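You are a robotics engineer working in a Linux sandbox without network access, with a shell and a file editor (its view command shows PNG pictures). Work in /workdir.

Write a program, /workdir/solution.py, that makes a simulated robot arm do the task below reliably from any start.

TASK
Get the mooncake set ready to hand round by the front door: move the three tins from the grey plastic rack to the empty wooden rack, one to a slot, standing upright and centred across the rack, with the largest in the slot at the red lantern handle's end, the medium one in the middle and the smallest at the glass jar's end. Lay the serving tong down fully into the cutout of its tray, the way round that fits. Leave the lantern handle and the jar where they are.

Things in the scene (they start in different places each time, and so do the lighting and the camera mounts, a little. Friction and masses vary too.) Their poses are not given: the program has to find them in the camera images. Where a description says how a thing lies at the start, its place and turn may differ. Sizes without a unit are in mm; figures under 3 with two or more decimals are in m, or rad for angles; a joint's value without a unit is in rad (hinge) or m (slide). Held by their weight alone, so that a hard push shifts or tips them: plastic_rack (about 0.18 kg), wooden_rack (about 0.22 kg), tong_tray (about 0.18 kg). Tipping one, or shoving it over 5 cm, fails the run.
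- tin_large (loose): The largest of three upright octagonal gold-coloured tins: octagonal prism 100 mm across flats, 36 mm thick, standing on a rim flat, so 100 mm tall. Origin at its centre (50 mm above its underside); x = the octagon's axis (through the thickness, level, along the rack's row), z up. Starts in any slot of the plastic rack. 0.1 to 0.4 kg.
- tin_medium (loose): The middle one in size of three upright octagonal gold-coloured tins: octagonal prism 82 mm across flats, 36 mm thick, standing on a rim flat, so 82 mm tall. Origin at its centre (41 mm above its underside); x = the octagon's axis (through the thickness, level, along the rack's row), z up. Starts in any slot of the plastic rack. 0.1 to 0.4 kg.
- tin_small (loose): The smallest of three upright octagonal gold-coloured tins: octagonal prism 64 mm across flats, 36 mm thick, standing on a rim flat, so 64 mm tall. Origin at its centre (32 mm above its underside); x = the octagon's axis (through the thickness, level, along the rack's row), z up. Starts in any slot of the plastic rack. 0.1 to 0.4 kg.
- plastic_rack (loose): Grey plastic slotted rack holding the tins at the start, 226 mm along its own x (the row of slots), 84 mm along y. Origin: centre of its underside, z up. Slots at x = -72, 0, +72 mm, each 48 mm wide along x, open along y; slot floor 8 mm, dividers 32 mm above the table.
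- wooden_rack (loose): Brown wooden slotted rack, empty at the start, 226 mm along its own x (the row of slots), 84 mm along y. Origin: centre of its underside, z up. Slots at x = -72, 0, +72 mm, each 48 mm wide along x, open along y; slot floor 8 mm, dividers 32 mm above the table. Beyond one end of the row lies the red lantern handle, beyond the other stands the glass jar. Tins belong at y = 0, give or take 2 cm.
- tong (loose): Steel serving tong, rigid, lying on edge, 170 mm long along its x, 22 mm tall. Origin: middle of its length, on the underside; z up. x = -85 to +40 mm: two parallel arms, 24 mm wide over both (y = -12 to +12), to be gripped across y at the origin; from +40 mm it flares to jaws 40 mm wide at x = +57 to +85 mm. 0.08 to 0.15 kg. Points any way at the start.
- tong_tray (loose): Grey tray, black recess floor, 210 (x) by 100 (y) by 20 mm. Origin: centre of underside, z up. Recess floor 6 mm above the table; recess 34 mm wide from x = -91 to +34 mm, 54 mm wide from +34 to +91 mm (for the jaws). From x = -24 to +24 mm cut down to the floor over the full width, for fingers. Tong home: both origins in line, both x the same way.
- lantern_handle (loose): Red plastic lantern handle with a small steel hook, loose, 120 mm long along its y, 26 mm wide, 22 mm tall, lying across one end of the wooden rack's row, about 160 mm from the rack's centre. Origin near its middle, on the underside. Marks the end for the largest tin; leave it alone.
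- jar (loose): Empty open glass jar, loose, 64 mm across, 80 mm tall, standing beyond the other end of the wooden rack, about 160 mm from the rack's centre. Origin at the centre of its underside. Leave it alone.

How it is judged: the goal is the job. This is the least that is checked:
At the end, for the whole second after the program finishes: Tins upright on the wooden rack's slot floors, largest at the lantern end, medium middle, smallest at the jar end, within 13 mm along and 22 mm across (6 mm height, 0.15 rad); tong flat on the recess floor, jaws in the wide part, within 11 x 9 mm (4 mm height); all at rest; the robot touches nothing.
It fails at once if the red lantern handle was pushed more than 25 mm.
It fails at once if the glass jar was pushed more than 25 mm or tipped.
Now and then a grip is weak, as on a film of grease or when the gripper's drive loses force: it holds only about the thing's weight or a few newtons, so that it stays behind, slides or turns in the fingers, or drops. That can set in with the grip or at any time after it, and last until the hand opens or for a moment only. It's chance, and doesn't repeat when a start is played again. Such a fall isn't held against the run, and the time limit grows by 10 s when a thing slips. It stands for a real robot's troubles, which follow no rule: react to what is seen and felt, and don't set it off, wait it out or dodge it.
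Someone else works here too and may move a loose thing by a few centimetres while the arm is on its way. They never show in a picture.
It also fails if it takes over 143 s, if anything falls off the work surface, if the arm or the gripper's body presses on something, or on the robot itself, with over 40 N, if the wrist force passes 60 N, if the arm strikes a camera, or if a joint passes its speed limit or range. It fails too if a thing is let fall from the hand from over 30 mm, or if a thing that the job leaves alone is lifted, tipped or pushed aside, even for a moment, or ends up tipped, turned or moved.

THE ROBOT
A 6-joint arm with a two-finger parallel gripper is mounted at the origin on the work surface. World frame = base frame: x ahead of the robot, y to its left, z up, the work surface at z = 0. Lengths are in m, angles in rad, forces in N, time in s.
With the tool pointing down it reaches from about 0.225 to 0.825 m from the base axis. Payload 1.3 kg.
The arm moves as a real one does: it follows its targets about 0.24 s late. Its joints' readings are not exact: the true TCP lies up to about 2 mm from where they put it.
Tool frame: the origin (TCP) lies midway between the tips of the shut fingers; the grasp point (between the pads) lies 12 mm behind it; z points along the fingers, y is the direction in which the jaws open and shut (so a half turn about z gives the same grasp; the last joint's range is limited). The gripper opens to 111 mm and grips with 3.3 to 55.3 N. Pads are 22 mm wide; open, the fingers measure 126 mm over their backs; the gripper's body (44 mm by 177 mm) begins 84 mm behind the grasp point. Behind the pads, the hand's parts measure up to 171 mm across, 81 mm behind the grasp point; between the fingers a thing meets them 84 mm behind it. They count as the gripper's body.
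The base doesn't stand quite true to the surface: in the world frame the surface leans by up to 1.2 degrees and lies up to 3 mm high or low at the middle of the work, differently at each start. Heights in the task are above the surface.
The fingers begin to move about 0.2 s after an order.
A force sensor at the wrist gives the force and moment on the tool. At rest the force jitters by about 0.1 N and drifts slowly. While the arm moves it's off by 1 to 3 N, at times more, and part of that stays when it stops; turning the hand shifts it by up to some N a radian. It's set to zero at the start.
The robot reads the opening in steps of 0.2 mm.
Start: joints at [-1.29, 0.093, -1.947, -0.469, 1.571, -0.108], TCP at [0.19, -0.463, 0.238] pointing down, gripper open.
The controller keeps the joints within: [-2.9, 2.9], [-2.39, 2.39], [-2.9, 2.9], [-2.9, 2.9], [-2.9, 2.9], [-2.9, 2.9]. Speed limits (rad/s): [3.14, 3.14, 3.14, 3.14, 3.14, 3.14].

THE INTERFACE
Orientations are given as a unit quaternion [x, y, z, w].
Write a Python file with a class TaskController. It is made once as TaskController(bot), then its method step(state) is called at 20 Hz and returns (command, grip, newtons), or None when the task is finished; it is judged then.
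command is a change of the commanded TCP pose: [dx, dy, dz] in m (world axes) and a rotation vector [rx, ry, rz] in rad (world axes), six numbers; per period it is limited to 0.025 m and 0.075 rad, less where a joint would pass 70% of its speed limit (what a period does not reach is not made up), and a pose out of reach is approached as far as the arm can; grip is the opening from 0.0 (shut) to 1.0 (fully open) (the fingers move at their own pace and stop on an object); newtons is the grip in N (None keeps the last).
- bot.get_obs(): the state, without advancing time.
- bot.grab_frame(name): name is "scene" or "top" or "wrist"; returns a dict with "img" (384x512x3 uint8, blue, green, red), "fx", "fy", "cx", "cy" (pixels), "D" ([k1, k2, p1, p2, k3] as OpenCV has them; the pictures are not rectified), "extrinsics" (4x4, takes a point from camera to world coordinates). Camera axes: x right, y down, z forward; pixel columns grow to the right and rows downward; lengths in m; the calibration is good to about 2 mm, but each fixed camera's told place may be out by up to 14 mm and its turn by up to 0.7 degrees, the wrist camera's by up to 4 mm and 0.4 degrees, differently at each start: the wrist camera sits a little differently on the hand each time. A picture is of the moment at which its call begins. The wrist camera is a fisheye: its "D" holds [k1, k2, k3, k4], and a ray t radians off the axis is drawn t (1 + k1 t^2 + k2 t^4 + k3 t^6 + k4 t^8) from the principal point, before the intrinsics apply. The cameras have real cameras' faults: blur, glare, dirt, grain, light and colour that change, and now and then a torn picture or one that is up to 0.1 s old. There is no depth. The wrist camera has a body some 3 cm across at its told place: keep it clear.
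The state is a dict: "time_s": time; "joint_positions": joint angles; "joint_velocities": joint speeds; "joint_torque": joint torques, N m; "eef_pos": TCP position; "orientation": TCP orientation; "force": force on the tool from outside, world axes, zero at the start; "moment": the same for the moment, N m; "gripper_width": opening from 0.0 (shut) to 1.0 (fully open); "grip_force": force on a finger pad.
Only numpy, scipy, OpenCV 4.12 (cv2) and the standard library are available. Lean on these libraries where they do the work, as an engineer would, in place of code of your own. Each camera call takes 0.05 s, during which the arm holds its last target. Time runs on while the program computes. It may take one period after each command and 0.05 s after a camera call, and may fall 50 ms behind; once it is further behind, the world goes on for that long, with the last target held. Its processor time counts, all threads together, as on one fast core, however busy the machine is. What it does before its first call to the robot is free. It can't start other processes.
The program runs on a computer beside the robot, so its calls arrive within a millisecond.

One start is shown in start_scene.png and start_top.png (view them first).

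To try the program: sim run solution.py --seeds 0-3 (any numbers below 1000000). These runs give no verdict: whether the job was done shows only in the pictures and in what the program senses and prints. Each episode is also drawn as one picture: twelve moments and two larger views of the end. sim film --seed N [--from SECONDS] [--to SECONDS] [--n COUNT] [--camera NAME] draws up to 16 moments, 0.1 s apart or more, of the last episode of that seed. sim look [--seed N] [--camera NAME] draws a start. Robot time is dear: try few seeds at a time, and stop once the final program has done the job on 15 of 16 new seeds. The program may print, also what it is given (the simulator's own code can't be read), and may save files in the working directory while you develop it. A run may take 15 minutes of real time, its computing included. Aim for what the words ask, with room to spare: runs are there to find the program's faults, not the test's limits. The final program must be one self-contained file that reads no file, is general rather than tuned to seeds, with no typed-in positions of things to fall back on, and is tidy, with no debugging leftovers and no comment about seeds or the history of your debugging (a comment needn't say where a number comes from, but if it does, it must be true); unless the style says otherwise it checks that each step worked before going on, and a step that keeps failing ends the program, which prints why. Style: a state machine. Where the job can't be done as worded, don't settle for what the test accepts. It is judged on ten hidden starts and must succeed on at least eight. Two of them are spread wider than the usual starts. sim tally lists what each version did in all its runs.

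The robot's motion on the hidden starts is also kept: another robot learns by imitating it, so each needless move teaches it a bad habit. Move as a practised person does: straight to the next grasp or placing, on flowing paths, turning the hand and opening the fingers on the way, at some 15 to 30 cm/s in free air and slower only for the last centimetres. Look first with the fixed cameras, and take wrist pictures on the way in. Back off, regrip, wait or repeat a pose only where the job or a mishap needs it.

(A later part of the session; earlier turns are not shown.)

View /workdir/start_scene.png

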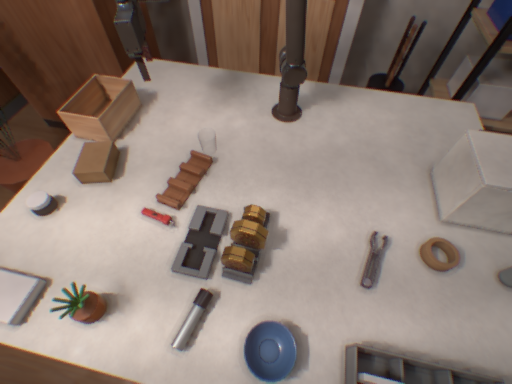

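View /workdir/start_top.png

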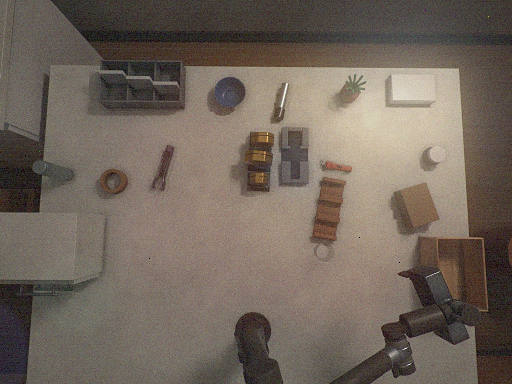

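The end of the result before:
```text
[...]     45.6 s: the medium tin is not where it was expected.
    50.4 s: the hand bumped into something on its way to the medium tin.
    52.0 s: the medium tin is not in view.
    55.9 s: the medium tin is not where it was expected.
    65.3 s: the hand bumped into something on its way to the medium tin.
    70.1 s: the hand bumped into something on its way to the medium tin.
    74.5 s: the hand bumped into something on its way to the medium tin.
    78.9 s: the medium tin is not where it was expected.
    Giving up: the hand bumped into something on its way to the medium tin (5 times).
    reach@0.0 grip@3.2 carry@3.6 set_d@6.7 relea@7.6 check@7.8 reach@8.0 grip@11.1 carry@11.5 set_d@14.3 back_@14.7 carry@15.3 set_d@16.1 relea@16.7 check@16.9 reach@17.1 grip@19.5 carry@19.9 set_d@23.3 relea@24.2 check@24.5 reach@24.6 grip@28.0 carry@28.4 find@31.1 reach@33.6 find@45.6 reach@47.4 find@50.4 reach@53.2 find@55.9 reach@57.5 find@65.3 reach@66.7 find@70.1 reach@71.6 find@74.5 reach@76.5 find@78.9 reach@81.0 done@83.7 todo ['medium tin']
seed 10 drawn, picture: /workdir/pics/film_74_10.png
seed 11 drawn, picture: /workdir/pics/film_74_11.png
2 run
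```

```bash
cd /workdir && cat > dev/t23.py <<'E'
from lib import *
s=sys.argv[1]; ims=[]
for e in events(s):
    if e[0]=='frame' and e[1]=='wrist': fr=e
    if e[0]=='fallen':
        v=View(fr[3],True); v.camera=e[2]
        print('%.1f'%fr[2]['time_s'],e[4],show(e[3][0]),e[3][0][2,:3].round(2),round(e[3][1],2))
        ims.append(draw(fr[3]['img'],v,[(MODELS[e[4]],e[3][0])],1))
cv2.imwrite('/workdir/pics/a.png',grid(ims[:12],4))
E
cd dev; python3 t23.py 11; python3 tr.py 11 33 51 f | cut -c1-120 | awk 'NR%4==0'
```

View /workdir/pics/a.png

View /workdir/pics/film_74_11.png

```text
33.6 medium tin [479.5 341.2  10.4  13.9] [-1.  0.  0.] 0.21
47.4 medium tin [477.9 357.9  47.7  -6.8] [-0.62  0.02  0.79] 0.34
52.0 medium tin [426.2 379.5  68.6 167.8] [-0.34  0.1   0.93] 0.2
53.2 medium tin [335.  394.1  25.1  32. ] [-1.  0.  0.] 0.28
57.5 medium tin [323.1 399.9  45.6 -23.1] [-0.92 -0.06  0.38] 0.29
66.7 medium tin [ 335.4  395.7   36.8 -179.3] [-0.96  0.07  0.28] 0.31
71.6 medium tin [ 339.5  396.3   40.8 -176.9] [-0.93  0.11  0.35] 0.31
76.5 medium tin [ 335.8  399.6   36.6 -163.7] [-0.95 -0.08  0.29] 0.27
81.0 medium tin [ 338.6  399.9   39.3 -169.1] [-0.94  0.13  0.31] 0.29
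      34.45 fit REACH medium tin [476.6 356.3   1.5 162. ] q 0.23 100ms
      35.05 fit REACH medium tin [491.3 346.    5.7 171.1] q 0.20 111ms
      35.65 fit REACH medium tin [ 499.   345.7   -1.1 -160.7] q 0.21 95ms
      36.25 fit REACH medium tin [ 503.9  355.7   -0.4 -140.7] q 0.19 60ms
      36.85 fit REACH medium tin [ 506.6  348.9    4.3 -116.3] q 0.20 95ms
      37.45 fit REACH medium tin [ 494.3  362.     8.4 -113.1] q 0.22 88ms
      38.05 fit REACH medium tin None q 0.18 87ms
      38.65 fit REACH medium tin [ 485.5  367.2   14.4 -105.5] q 0.19 88ms
      39.25 fit REACH medium tin [ 489.8  358.8   17.3 -106.1] q 0.18 68ms
      39.85 fit REACH medium tin [ 487.7  369.5   17.8 -103.5] q 0.19 99ms
      40.45 fit REACH medium tin None q 0.19 95ms
      41.05 fit REACH medium tin [ 491.3  360.    14.1 -104.4] q 0.19 71ms
      41.65 fit REACH medium tin [ 489.8  372.5   13.  -101.2] q 0.20 99ms
      49.22 fit REACH medium tin [479.8 358.   47.4  -7. ] q 0.35 119ms
      49.82 fit REACH medium tin [480.7 357.6  47.   -7.1] q 0.35 15ms
```

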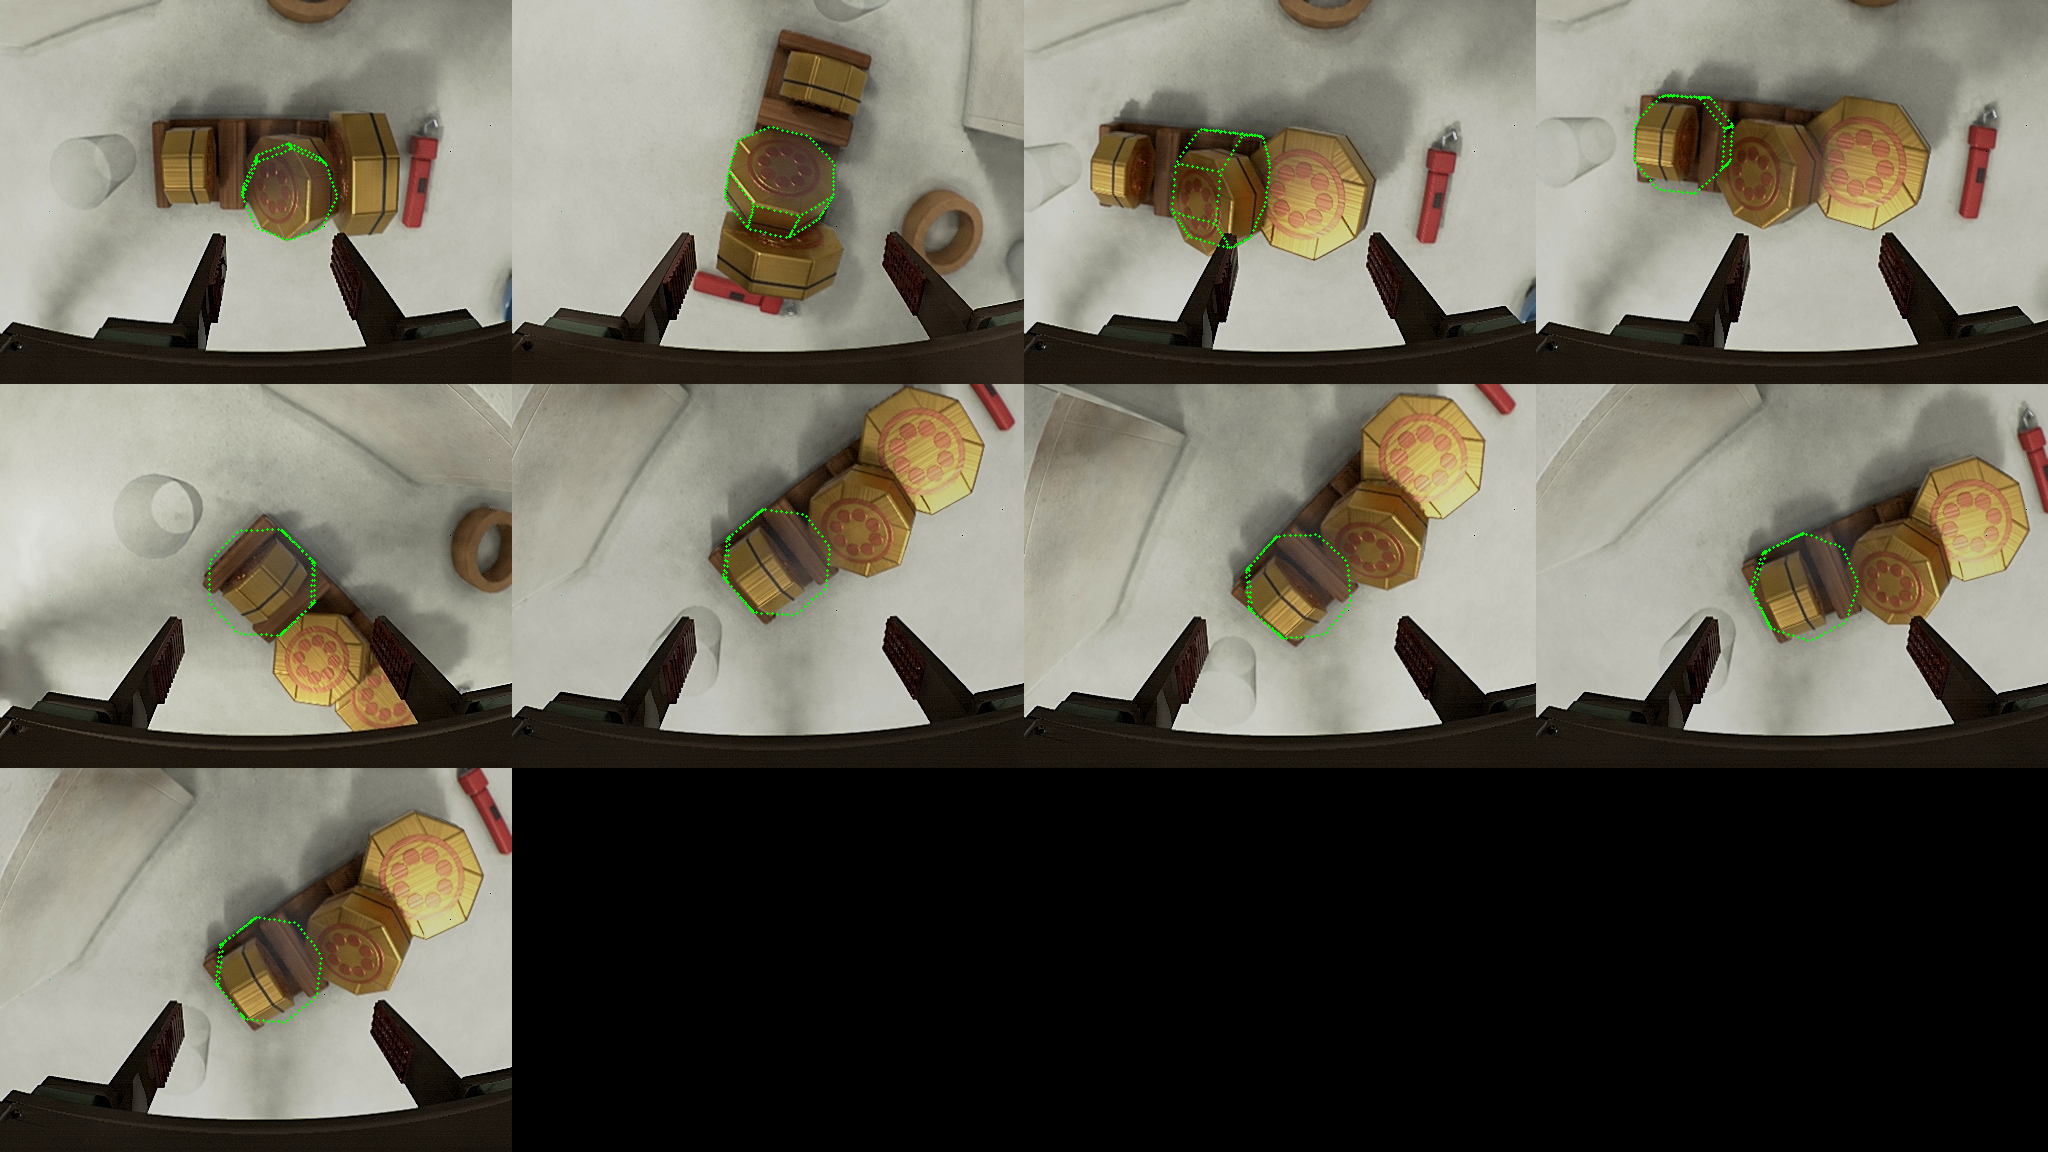

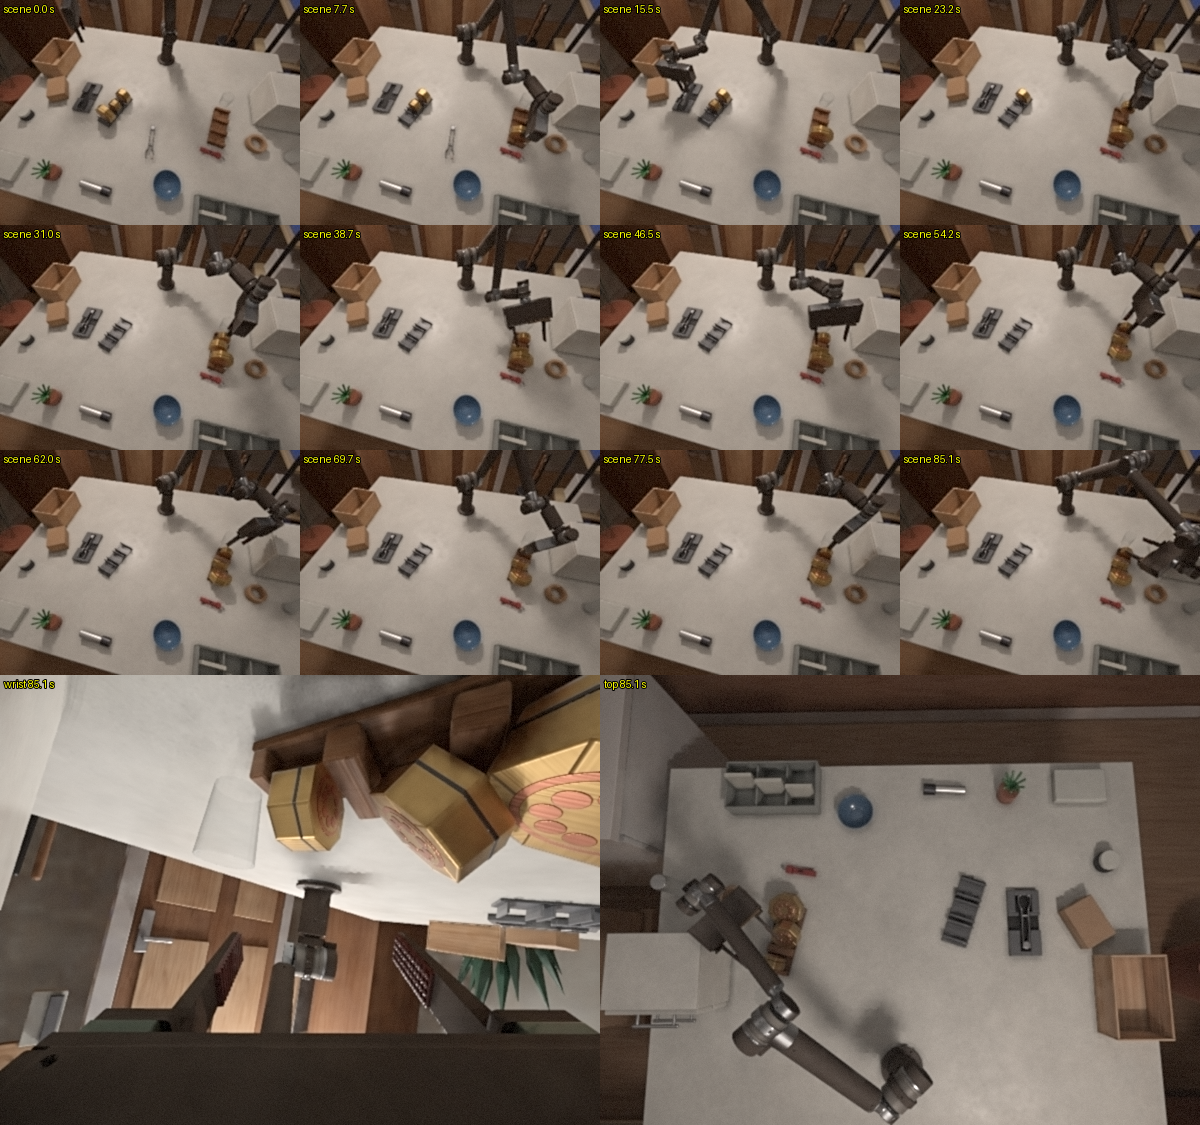

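```bash
cd /workdir/dev; python3 t23.py 10; python3 tr.py 10 14.6 15.8 | cut -c1-150; python3 tr.py 11 12.4 16.8 | cut -c1-150 | awk '/hand|fit/ || NR%3==0'; python3 moved2.py 10 11 | grep -v scene
```

View /workdir/pics/a.png

```text
12.4 small tin [ 471.9 -217.4   20.9   12.6] [-1.  0.  0.] 0.38
17.6 small tin [ 471.5 -217.2   19.    11.9] [-1.  0.  0.] 0.33
37.8 medium tin [ 517.7 -131.3   48.6 -174.9] [-0.94  0.    0.35] 0.36
14.61 REACH [ 467.3 -223.    91.1 -122.5] [ 472.1 -220.6  141.5 -121.2] tr [ 4.  -4.6  5.9] F [ 0.3  0.3 -0.5] w88.0 g0 4ms
14.66 REACH [ 467.3 -223.1   82.1 -122.5] [ 472.1 -220.3  133.  -121.4] tr [ 4.6 -4.4  6.1] F [ 0.1  0.5 -0.5] w88.0 g0 3ms
      14.71 fit REACH small tin [ 470.5 -216.4   15.7  129. ] q 0.33 107ms
14.71 REACH [ 467.3 -223.2   64.9 -122.6] [ 472.1 -220.8  124.6 -121.7] tr [ 5.1 -4.2  6.2] F [ 0.   0.5 -0.3] w88.0 g0 130ms
14.81 REACH [ 467.3 -223.2   57.8 -122.6] [ 471.3 -221.5  107.  -122. ] tr [ 5.8 -4.   6.5] F [-0.2  0.5 -1.5] w88.0 g0 3ms
      14.86 fit REACH small tin [ 471.  -216.3   17.9  130.1] q 0.34 19ms
14.86 REACH [ 466.7 -223.4   44.6 -122.6] [ 470.9 -221.7   99.1 -122.1] tr [ 6.1 -3.9  6.5] F [ 0.   0.4 -0.3] w88.0 g0 42ms
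14.96 REACH [ 466.6 -223.4   39.4 -122.6] [ 470.7 -222.3   82.1 -122.3] tr [ 6.7 -3.9  6.6] F [ 0.5  0.1 -0.6] w88.0 g0 3ms
      15.01 fit REACH small tin [ 470.9 -216.4   17.8  129.6] q 0.34 16ms
15.01 REACH [ 466.5 -223.5   30.1 -122.2] [ 470.  -222.2   74.1 -122.3] tr [ 6.9 -3.8  6.5] F [-0.2  0.1 -0.6] w88.0 g0 30ms
15.11 REACH [ 466.5 -223.6   26.8 -122.1] [ 469.5 -222.6   59.3 -122.4] tr [ 7.3 -3.7  6.6] F [ 0.7 -0.1 -0.7] w88.0 g0 4ms
      15.16 fit REACH small tin [ 470.8 -216.5   17.6  130. ] q 0.33 16ms
15.16 REACH [ 466.5 -223.6   21.1 -121.7] [ 468.9 -222.4   52.7 -122.4] tr [ 7.4 -3.6  6.5] F [ 0.2  0.2 -0.5] w88.0 g0 33ms
15.26 REACH [ 466.5 -223.6   19.3 -121.7] [ 468.5 -222.7   41.4 -122.4] tr [ 7.7 -3.4  6.5] F [-0.4  0.4 -0.7] w88.0 g0 3ms
15.31 REACH [ 466.5 -223.6   17.9 -121.6] [ 468.1 -222.6   36.6 -122.2] tr [ 7.8 -3.3  6.5] F [-0.4  0.3 -0.8] w88.0 g0 3ms
15.36 REACH [ 466.5 -223.6   16.9 -121.6] [ 468.2 -222.9   32.8 -122. ] tr [ 7.9 -3.3  6.5] F [0.2 0.3 0.5] w88.0 g0 4ms
15.41 REACH [ 466.5 -223.6   16.1 -121.6] [ 468.2 -224.2   30.1 -121.2] tr [ 8.1 -3.5  6.7] F [ 0.3 -0.3  2.8] w88.0 g1 3ms
15.46 REACH [ 466.5 -223.6   15.5 -121.6] [ 468.1 -225.7   28.2 -121.1] tr [ 8.2 -3.9  7.1] F [ 0.8 -0.1  4.1] w88.0 g1 4ms
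15.51 REACH [ 466.5 -223.6   15.1 -121.5] [ 467.7 -227.1   26.6 -120.8] tr [ 8.3 -4.5  7.6] F [ 1.8 -0.3  6.5] w88.0 g3 3ms
15.56 FIND [ 467.7 -227.9   27.9 -120.7] [ 467.7 -227.9   25.4 -120.7] tr [ 8.4 -5.1  8.2] F [ 1.1 -0.7  9.2] w88.0 g3 6ms
15.61 FIND [ 467.7 -227.9   32.9 -120.7] [ 467.8 -228.6   24.4 -120.6] tr [ 8.5 -5.7  8.8] F [ 1.  -1.  11.1] w88.0 g4 3ms
15.66 FIND [ 467.7 -227.9   40.4 -120.7] [ 467.8 -229.1   23.9 -120.7] tr [ 8.6 -6.3  9.5] F [ 1.6 -1.  10.6] w88.0 g4 4ms
15.71 FIND [ 467.7 -227.9   50.4 -120.7] [ 467.7 -229.2   23.9 -120.8] tr [ 8.7 -6.8  9.9] F [ 1.5 -0.4  9.8] w88.0 g3 4ms
15.76 FIND [ 467.7 -227.9   62.9 -120.7] [ 467.2 -229.    23.8 -120.8] tr [ 8.6 -7.   9.7] F [ 3.5 -1.2  7.7] w88.0 g3 4ms
      12.53 hand [1.7 0.  2.3] [-0.02  0.   -1.  ] q 0.38 0
12.68 CARRY [ 525.9 -192.9  124.     2.7] [ 565.  -116.3  119.6    3.7] tr [-2.1 -0.8  6. ] F [ 0.9  0.4 -1. ] w23.9 g22 6ms
12.82 CARRY [ 507.3 -233.9  124.1    2.2] [ 547.2 -156.1  122.2    3.2] tr [-1.7 -0.7  6. ] F [1.1 1.1 0.4] w24.3 g0 5ms
12.97 CARRY [ 488.8 -274.9  124.2    1.8] [ 528.3 -196.3  122.6    2.7] tr [-1.4 -0.6  5.9] F [ 1.2  0.5 -0.7] w23.6 g22 4ms
      13.03 hand [ 1.7 -0.   2.6] [-0.02  0.   -1.  ] q 0.30 0
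13.12 CARRY [ 473.4 -308.8  124.2    1.4] [ 509.8 -237.2  122.8    2.2] tr [-1.1 -0.5  5.8] F [ 0.7  0.1 -0.2] w23.6 g22 6ms
13.28 CARRY [ 458.5 -341.8  116.     1.1] [ 492.1 -272.1  122.8    1.8] tr [-0.9 -0.5  5.7] F [ 1.7  1.5 -0.1] w23.6 g22 5ms
      13.38 hand [1.3 0.  6.2] [-0.01 -0.   -1.  ] q 0.32 0
      13.38 fit CARRY tong [ 441.9 -396.2   -4.6   -0.5] q 0.35 204ms
      13.53 hand [-0.9 -0.3  6.8] [ 0.1 -0.  -1. ] q 0.30 0
      13.53 fit CARRY tong [ 442.9 -395.4   -1.8   -0.1] q 0.36 207ms
13.62 CARRY [ 445.2 -384.3   84.9    0.1] [ 458.1 -346.3  110.6    0.9] tr [-0.6  0.1  6.3] F [ 0.8  0.4 -0.7] w23.6 g22 5ms
      13.68 hand [-1.1 -0.4  7.9] [ 0.09  0.   -1.  ] q 0.32 0
      13.68 fit CARRY tong [ 443.  -394.6   -0.4    0. ] q 0.38 179ms
13.68 CARRY [ 444.4 -389.3   76.9    0. ] [ 454.  -355.2  106.3    0.7] tr [-0.6  0.1  6.4] F [ 0.7  0.7 -0.9] w23.6 g22 216ms
      13.82 hand [-1.1 -0.5  6.9] [ 0.09  0.   -1.  ] q 0.34 0
      13.82 fit CARRY tong [ 443.3 -394.5   -0.3   -0.1] q 0.39 179ms
      13.97 hand [-1.1 -0.5  7.6] [ 0.09  0.   -1.  ] q 0.34 0
      13.97 fit CARRY tong [ 443.5 -394.4    0.7   -0. ] q 0.41 11ms
14.07 CARRY [ 443.7 -394.2   42.3   -0. ] [ 446.6 -393.1   72.7   -0. ] tr [ 0.4 -3.2  9.2] F [ 0.5  0.4 -0.4] w23.6 g22 3ms
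      14.12 hand [-1.  -0.5  7.2] [ 0.09  0.   -1.  ] q 0.36 0
      14.12 fit CARRY tong [ 443.5 -394.4    1.6    0.3] q 0.40 12ms
14.12 CARRY [ 443.8 -394.4   37.7   -0. ] [ 445.7 -394.1   67.    -0.1] tr [ 0.5 -3.5  9.3] F [ 0.2  0.5 -0.9] w23.6 g22 41ms
      14.28 hand [-1.1 -0.6  7.3] [ 0.09  0.   -1.  ] q 0.37 0
      14.28 fit CARRY tong [ 443.5 -394.4    1.3    0.3] q 0.40 7ms
14.43 SET_D [ 443.9 -394.4   24.4    0.2] [ 443.6 -394.2   41.2    0. ] tr [ 0.6 -3.9  9.4] F [ 0.4  0.6 -0.7] w23.6 g22 2ms
14.57 SET_D [ 443.9 -394.4   18.2    0.2] [ 442.8 -393.8   31.3    0.1] tr [ 0.2 -3.7  8.9] F [ 0.8  0.  -0.3] w23.6 g22 1ms
14.72 BACK_ [ 443.  -394.5   34.    -0.2] [ 443.7 -394.6   24.7   -0. ] tr [-0.  -3.7  8.7] F [1.1 1.1 2.5] w23.6 g22 1ms
14.88 BACK_ [ 443.  -394.5   49.2   -0.2] [ 443.  -393.5   22.7    0.4] tr [-0.  -3.7  8.7] F [ 1.9 -0.1  1.8] w23.6 g22 2ms
15.03 BACK_ [ 443.  -394.5   56.9   -0.2] [ 440.7 -391.3   31.     0.3] tr [-0.  -3.7  8.7] F [ 1.1  0.5 -0.9] w23.6 g22 1ms
15.18 BACK_ [ 443.  -394.5   60.1   -0.2] [ 439.8 -390.8   43.3    0.1] tr [-0.  -3.7  8.7] F [ 0.6  0.6 -0.9] w23.6 g22 1ms
15.32 CARRY [ 443.3 -394.5   59.3   -0. ] [ 441.1 -392.4   53.1   -0. ] tr [-0.  -3.7  8.7] F [ 0.7  0.3 -0.8] w23.6 g22 4ms
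      15.47 hand [-1.1 -0.6  7.2] [ 0.1  0.  -1. ] q 0.36 0
      15.47 fit CARRY tong [ 443.6 -394.5    1.6    0.3] q 0.39 156ms
15.57 CARRY [ 443.9 -394.5   55.4    0.3] [ 441.8 -393.6   57.4   -0. ] tr [-1.1 -2.9  7.8] F [ 0.6  0.5 -0.9] w23.6 g22 5ms
      15.62 hand [-1.8 -0.6  7.3] [ 0.14  0.   -0.99] q 0.36 0
      15.62 fit CARRY tong [ 443.6 -394.5    1.4    0.3] q 0.40 164ms
15.62 CARRY [ 444.1 -394.5   60.6    0.3] [ 442.  -393.9   57.7   -0. ] tr [-1.2 -2.9  7.9] F [ 1.   0.6 -0.6] w23.6 g22 201ms
      15.78 hand [-1.8 -0.5  7.5] [ 0.14  0.   -0.99] q 0.36 0
      15.78 fit CARRY tong [ 443.6 -394.5    1.5    0.3] q 0.41 191ms
      15.93 hand [-1.8 -0.5  7.5] [ 0.14  0.   -0.99] q 0.35 0
      15.93 fit CARRY tong [ 443.6 -394.5    1.8    0.3] q 0.41 131ms
16.02 CARRY [ 444.3 -394.5   39.7    0.3] [ 447.6 -397.3   60.6    0.4] tr [ 0.5 -4.3 10.9] F [1.6 0.2 0.4] w23.6 g22 3ms
      16.07 hand [-1.7 -0.5  7.5] [ 0.14  0.   -0.99] q 0.35 0
      16.07 fit CARRY tong [ 443.3 -394.5    1.2    0.4] q 0.41 11ms
16.07 SET_D [ 444.3 -394.5   33.7    0.3] [ 446.3 -396.3   56.3    0.4] tr [ 0.6 -4.4 11.1] F [ 0.5  0.8 -0.5] w23.6 g22 55ms
16.27 SET_D [ 444.2 -394.5   24.8    0.3] [ 444.1 -394.3   41.1    0.3] tr [ 0.2 -4.1 10.3] F [ 1.   0.1 -0.5] w23.6 g22 3ms
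16.43 SET_D [ 444.2 -394.5   18.6    0.3] [ 443.2 -393.6   30.4    0.3] tr [-0.2 -3.8  9.3] F [ 0.4  0.7 -0.5] w23.6 g22 2ms
16.57 SET_D [ 444.2 -394.5   15.7    0.3] [ 444.1 -394.6   24.2   -0.3] tr [-0.3 -3.8  9.1] F [0.8 0.3 2.3] w23.6 g22 1ms
16.73 RELEA [ 444.8 -394.6   21.3   -0.1] [ 445.7 -395.4   21.3    0.1] tr [-0.1 -3.8  9.3] F [-0.9  1.4  8.8] w23.6 g22 1ms
seed 10
   top plas [-2.9 -0.6  0.7] q0.17/0.20 | wood [-2.2  2.7 -2. ] q0.36/0.25 | tray [ 1.8 -2.6  0.5] q0.39/0.17 | lant [-0.1 -0.  -0.7] q0.30/0.28
   lift large tin t3.4 max along,across,yaw [2.3 1.7 0.2] Fxy range [1.9 2.2]
   lift small tin t9.7 max along,across,yaw [2.1 2.5 0. ] Fxy range [1.7 1.1]
   lift small tin t20.9 max along,across,yaw [6.1 3.5 1.4] Fxy range [4.3 2.4]
   lift small tin t28.7 max along,across,yaw [2.3 7.7 1.4] Fxy range [2.5 1.8]
   lift medium tin t34.9 max along,across,yaw [1.7 3.1 0.1] Fxy range [2.3 2.2]
   lift medium tin t41.5 max along,across,yaw [2.6 3.9 0.1] Fxy range [3.9 1. ]
   lift medium tin t48.9 max along,across,yaw [6.3 3.9 0.7] Fxy range [2.2 1.3]
   lift tong t55.1 max along,across,yaw [3.8 2.  2.7] Fxy range [2.5 0.8]
seed 11
   top plas [-2.  -0.8 -0.6] q0.21/0.23 | wood [-18.3  -6.9  -3.5] q0.29/0.09 | tray [ 0.1  1.  -0.1] q0.38/0.33 | lant [  1.2 -19.5   0.5] q0.26/0.29
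   lift large tin t3.6 max along,across,yaw [2.8 3.1 0.6] Fxy range [1.8 1.7]
   lift tong t11.5 max along,across,yaw [3.2 3.8 0.4] Fxy range [1.8 0.8]
   lift small tin t19.9 max along,across,yaw [0.8 2.9 0.3] Fxy range [1.3 1.3]
   lift medium tin t28.4 max along,across,yaw [3.8 2.2 0. ] Fxy range [1.5 2.2]
```

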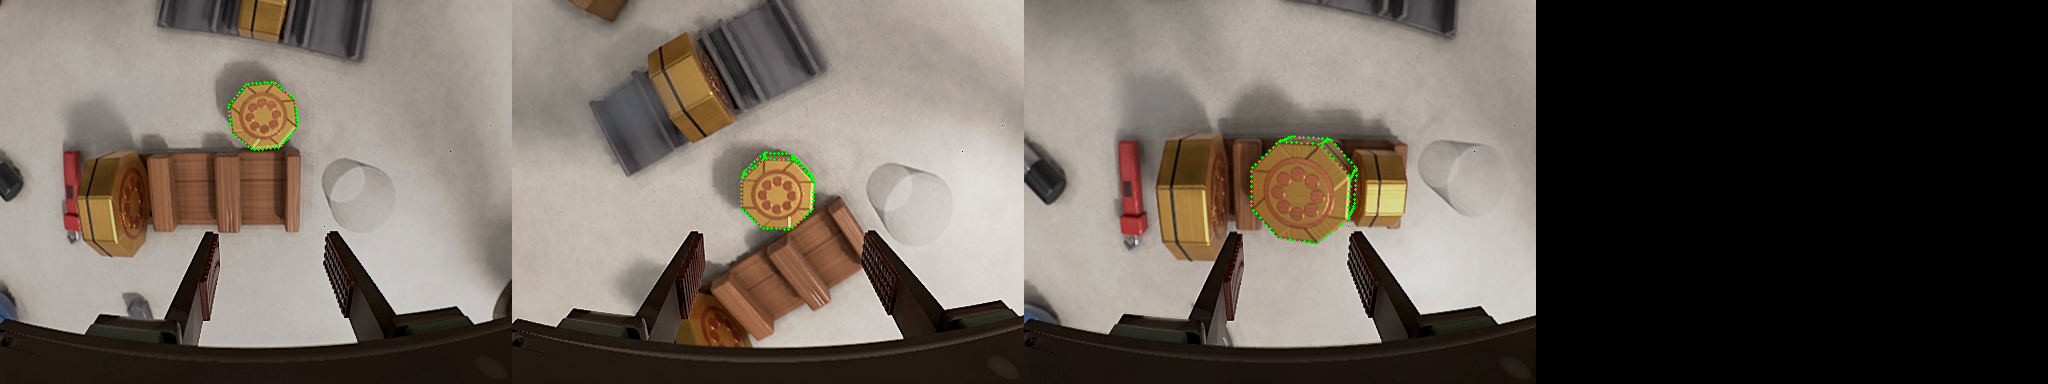

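```bash
cd /workdir && cat > /tmp/e.py <<'E'
import sys,re; sys.path.insert(0,'dev'); from ed import sub
s=open('parts/c_coarse.py').read()
a=s.index('def fit_fallen(view'); b=s.index('def fit_fallen_tin')
s=s[:a]+'''def fit_fallen(view, model, guesses, table, others, reach, turn):
    """The best fit from many rough guesses, and its merit.

    A leaning pose must fit clearly better than a square one, and one that sinks into something far better.
    """
    def merit(fit):
        T, agreement = fit
        core = apply(T, 0.7 * model.points[::4])
        sunk = (apply(T, model.corners)[:, 2].min() < table - 10 * MM
                or any(other.contains(apply(np.linalg.inv(at), core)).mean() > 0.05 for other, at in others))
        return agreement - 0.04 * is_askew(T) - 0.15 * sunk

    rough = sorted((best_fit(view, model, T, others, reach, turn, resting(10 * MM, 0.08 * is_askew(T)), 1)
                    for T in guesses), key=merit, reverse=True)
    fits = [polish(view, model, fit, others, resting(10 * MM)) for fit in [f for f in rough if not is_askew(f[0])][:3]]
    for fit in rough[:12]:
        for _ in range(3):
            fit = refine(view, model, fit[0], others, resting(10 * MM, 0.15))
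        fits.append(fit)
    best = max(fits, key=merit)
    return best[0], merit(best)


'''+s[b:]
open('parts/c_coarse.py','w').write(s)
s=open('parts/e_plan.py').read()
a=s.index('def tin_jobs'); b=s.index('def plan(')
s=s[:a]+'''def tin_jobs(world, name):
    """By its faces to its slot.

    A tin that leans or lies flat is first taken by its rim and stood up, or moved to where there is room for that.
    """
    T, size = world.poses[name], TIN_SIZE[name]
    lean = np.arcsin(min(abs(T[2, 0]), 1))
    if lean < 0.45:
        support, place = home(name)
        for raised in (0, 10 * MM):
            height = max(3 * MM, size / 2 - 42 * MM) + raised
            yield [Job(name, T, level(0, 0, height, turn) @ POINTING_DOWN, TIN_THICKNESS,
                       TIN_OPENING + 14 * MM * (lean > 0.15), support, way)
                   for turn in (np.pi / 2, -np.pi / 2) for way in (place, half_turned(place))]
    starts = [start for start in tin_symmetries(T if T[2, 0] > 0 else half_turned(T)) if abs(start[2, 1]) < 0.4]
    spot = world.open_spot(name, T[:2, 3])
    opening = min(size + 24 * MM, GRIPPER_SPAN)
    for depth in (12 * MM, 4 * MM):
        slanted = pose((5 * MM, 0, 0), (0, min(lean, np.pi / 4), 0)) @ pose((0, 0, -depth))
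        yield [Job(name, start, slanted @ level(0, 0, 0, turn) @ POINTING_DOWN, size, opening, None,
                   level(*(spot + size / 2 * UP), k * np.pi / 4))
               for start in starts if start[2, 2] > -0.2 for turn in (0, np.pi) for k in range(8)]
    if lean > np.pi / 4:
        from_above = pose((-5 * MM, 0, 0), (0, np.pi / 2, 0)) @ POINTING_DOWN
        flat = pose(rotvec=(0, -np.pi / 2, 0))
        yield [Job(name, start, from_above, size, opening, None,
                   level(*(spot + TIN_THICKNESS / 2 * UP), yaw_of(start @ from_above)) @ flat) for start in starts]


'''+s[b:]
open('parts/e_plan.py','w').write(s)
sub('d_arm','''fingers = [(x, s * (opening / MM / 2 + y), 0) for x in (-11, 11) for y in (0, 8) for s in (1, -1)]''',
'''fingers = [(x, s * (opening / MM / 2 + y), z)
               for x in (-11, 11) for y in (0, 8) for z in (0, -18, -40) for s in (1, -1)]''',
'Points on the undersides of the fingers, the hand','Points on the fingers, the hand',
'''    return last_joint < LAST_JOINT_LIMIT - 0.5 and z > 0.165 and 0.22 < np.hypot(x, z - SHOULDER_HEIGHT) < 0.95 * ARM_LENGTH
''','''    return (last_joint < LAST_JOINT_LIMIT - 0.5 and abs(c[1] - TOOL_LENGTH * tool_pose(c)[1, 2]) < WORK_HALF_WIDTH
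            and z > 0.165 and 0.22 < np.hypot(x, z - SHOULDER_HEIGHT) < 0.95 * ARM_LENGTH)
''','''Whether the last joint has the range for these coordinates, and a leaning hand keeps the wrist high and in reach.''',
'''Whether the last joint has the range, and a leaning hand keeps the wrist high, in reach and over the work.''')
sub('c_coarse','''AWKWARDNESS = 10 * ~IN_REACH + 4 * np.maximum(np.hypot(MAP_X, MAP_Y) - 0.73, 0) + 4 * np.maximum(np.abs(MAP_Y) - 0.48, 0)''',
'''WORK_RADIUS, WORK_HALF_WIDTH = 0.73, 0.48
AWKWARDNESS = (10 * ~IN_REACH + 4 * np.maximum(np.hypot(MAP_X, MAP_Y) - WORK_RADIUS, 0)
               + 4 * np.maximum(np.abs(MAP_Y) - WORK_HALF_WIDTH, 0))''')
sub('f_ctrl','if agreement > 0.2:\n            world.poses[name] = T','if agreement > 0.23:\n            world.poses[name] = T')
E
python3 /tmp/e.py; cd dev; sed -i '1i import os; os.environ["OPENBLAS_NUM_THREADS"]="1"' t21.py
python3 - <<'E'
s=open('t21.py').read()
s=s.replace("        if e[0]=='fallen':","        if e[0]=='fallen' and not (s=='11' and fr[2]['time_s']>48):")
s=s.replace("            ims.append","""            W.poses[n]=r[0]; W.clutter=np.zeros(MAP_X.shape,bool); W.plane[0]=table; t0=time.process_time(); j=plan(W,n,coordinates(T)[3])
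            print('      plan',j.support,j.width,'effort %.1f'%effort(W,j,coordinates(T)[3]),coordinates(j.start@j.grasp).round(2),coordinates(j.destination(W)@j.grasp).round(2),'%.1fs'%(time.process_time()-t0))
            ims.append""")
open('t21.py','w').write(s)
E
python3 t21.py 0 7 9 10 11
```

View /workdir/pics/a.png

```text
0 large tin old [ 435.4 -218.3   56.   155. ] [-0.01 -0.03  1.  ] 0.38 new [ 435.1 -218.1   57.7  155.1] [0. 0. 1.] 0.36 table -0.0 2.0s
      plan wooden rack 0.036000000000000004 effort 0.5 [ 0.44 -0.22  0.07 -2.    0.    0.  ] [ 0.5   0.4   0.07 -1.5  -0.    0.  ] 0.0s
7 large tin old [ 439.2 -308.    17.2  116.7] [-0.93 -0.04  0.36] 0.35 new [ 436.4 -304.5   14.1   32.4] [-1.  0.  0.] 0.35 table 1.4 2.1s
      plan None 0.1 effort 0.9 [ 0.44 -0.3   0.01 -1.79  0.77 -0.17] [ 0.27 -0.23  0.04 -2.36 -0.56  0.56] 0.2s
7 large tin old [ 276.5 -231.7   15.6  117.7] [-1.   -0.01  0.09] 0.44 new [ 276.5 -231.7   15.6  119.5] [-1.   -0.    0.09] 0.39 table 1.4 2.1s
      plan None 0.1 effort 1.3 [ 0.28 -0.22  0.01 -1.83  0.84 -0.15] [ 0.27 -0.23  0.04 -2.36 -0.56  0.56] 0.2s
7 small tin old [ 426.  -270.1   27.1  165.8] [-0.01 -0.07  1.  ] 0.34 new [ 425.9 -271.7   29.9  165.9] [0. 0. 1.] 0.34 table 0.8 1.5s
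      plan wooden rack 0.036000000000000004 effort 0.6 [ 0.43 -0.27  0.03 -1.82  0.    0.  ] [ 0.39 -0.42  0.04 -1.43 -0.    0.  ] 0.0s
7 medium tin old [ 459.6 -294.2   36.   136.8] [ 0.01 -0.05  1.  ] 0.35 new [ 459.8 -295.5   38.2  137.1] [0. 0. 1.] 0.34 table 2.2 1.8s
      plan wooden rack 0.036000000000000004 effort 1.8 [ 0.46 -0.3   0.04 -2.32  0.    0.  ] [ 0.46 -0.41  0.04 -1.43 -0.    0.  ] 0.0s
7 tong old [617.1 229.7  22.2 -12.5] [-0.03 -0.09  1.  ] 0.32 new [618.3 231.8  24.1 -12.6] [0. 0. 1.] 0.33 table 2.2 1.7s
      plan tray 0.024 effort 0.3 [ 0.62  0.23  0.03 -0.22 -0.    0.  ] [ 0.65  0.26  0.02 -0.08 -0.    0.  ] 0.0s
9 large tin old [469.2 -99.2  47.4 166.2] [ 0.02 -0.05  1.  ] 0.35 new [ 469.4 -100.3   47.5  -13.4] [0. 0. 1.] 0.34 table -3.0 2.0s
      plan wooden rack 0.036000000000000004 effort 0.7 [ 0.47 -0.1   0.06 -1.81  0.    0.  ] [ 0.48 -0.42  0.07 -1.38 -0.    0.  ] 0.0s
9 tong old [568.8  23.8  -4.1 -25. ] [-0.01 -0.03  1.  ] 0.36 new [568.9  23.4  -5.8 -24.8] [0. 0. 1.] 0.36 table -3.0 1.6s
      plan tray 0.024 effort 0.4 [ 0.57  0.02  0.   -0.43 -0.    0.  ] [ 0.61  0.14  0.01 -0.16 -0.    0.  ] 0.0s
9 small tin old [537.8 -86.9  31.6 164.9] [0.03 0.05 1.  ] 0.35 new [538.4 -87.1  29.8 -14.4] [0. 0. 1.] 0.33 table -4.1 1.2s
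      plan wooden rack 0.036000000000000004 effort 0.6 [ 0.54 -0.09  0.03  1.32 -0.   -0.  ] [ 0.62 -0.4   0.04  1.74  0.   -0.  ] 0.0s
9 medium tin old [ 534.4 -304.1   44.3   -0.6] [ 0.   -0.04  1.  ] 0.35 new [ 534.4 -304.4   41.5   -0.6] [0. 0. 1.] 0.34 table -2.3 1.6s
      plan wooden rack 0.036000000000000004 effort 0.3 [ 0.53 -0.3   0.04  1.56 -0.   -0.  ] [ 0.55 -0.41  0.05  1.74  0.   -0.  ] 0.0s
10 small tin old [ 471.9 -217.4   20.9   12.6] [-1.  0.  0.] 0.38 new [ 471.8 -217.3   19.6   13.3] [-1.  0.  0.] 0.38 table 0.5 1.8s
      plan None 0.064 effort 0.1 [ 0.47 -0.22  0.01 -1.34 -0.    0.  ] [ 0.23 -0.24  0.01 -1.34 -0.    0.  ] 0.5s
10 small tin old [ 471.5 -217.2   19.    11.9] [-1.  0.  0.] 0.33 new [ 471.5 -217.3   19.3   11.9] [-1.  0.  0.] 0.33 table 0.5 1.5s
      plan None 0.064 effort 0.7 [ 0.47 -0.22  0.01 -1.36 -0.    0.  ] [ 0.23 -0.24  0.01 -1.36 -0.    0.  ] 0.4s
10 medium tin old [ 517.7 -131.3   48.6 -174.9] [-0.94  0.    0.35] 0.36 new [ 517.7 -131.3   48.7 -175.2] [-0.94  0.    0.35] 0.32 table 0.9 2.0s
      plan None 0.082 effort 1.7 [ 0.52 -0.13  0.04  0.08  0.03 -0.43] [ 0.42  0.06  0.03  0.   -0.    0.79] 0.2s
11 medium tin old [479.5 341.2  10.4  13.9] [-1.  0.  0.] 0.21 new [474.8 357.9  50.8   1.1] [-0.47  0.08  0.88] 0.2 table -1.1 2.1s
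      plan None 0.082 effort 2.2 [ 0.47  0.36  0.04 -0.02  0.08 -0.  ] [ 0.44  0.17  0.03 -0.79 -0.35 -0.35] 0.1s
11 medium tin old [477.9 357.9  47.7  -6.8] [-0.62  0.02  0.79] 0.34 new [477.9 357.9  47.7  -6.8] [-0.62  0.02  0.79] 0.29 table -1.1 1.9s
      plan None 0.082 effort 0.9 [ 0.47  0.36  0.04  3.01  0.02 -0.  ] [ 0.44  0.17  0.03  2.36 -0.47 -0.47] 0.1s
```

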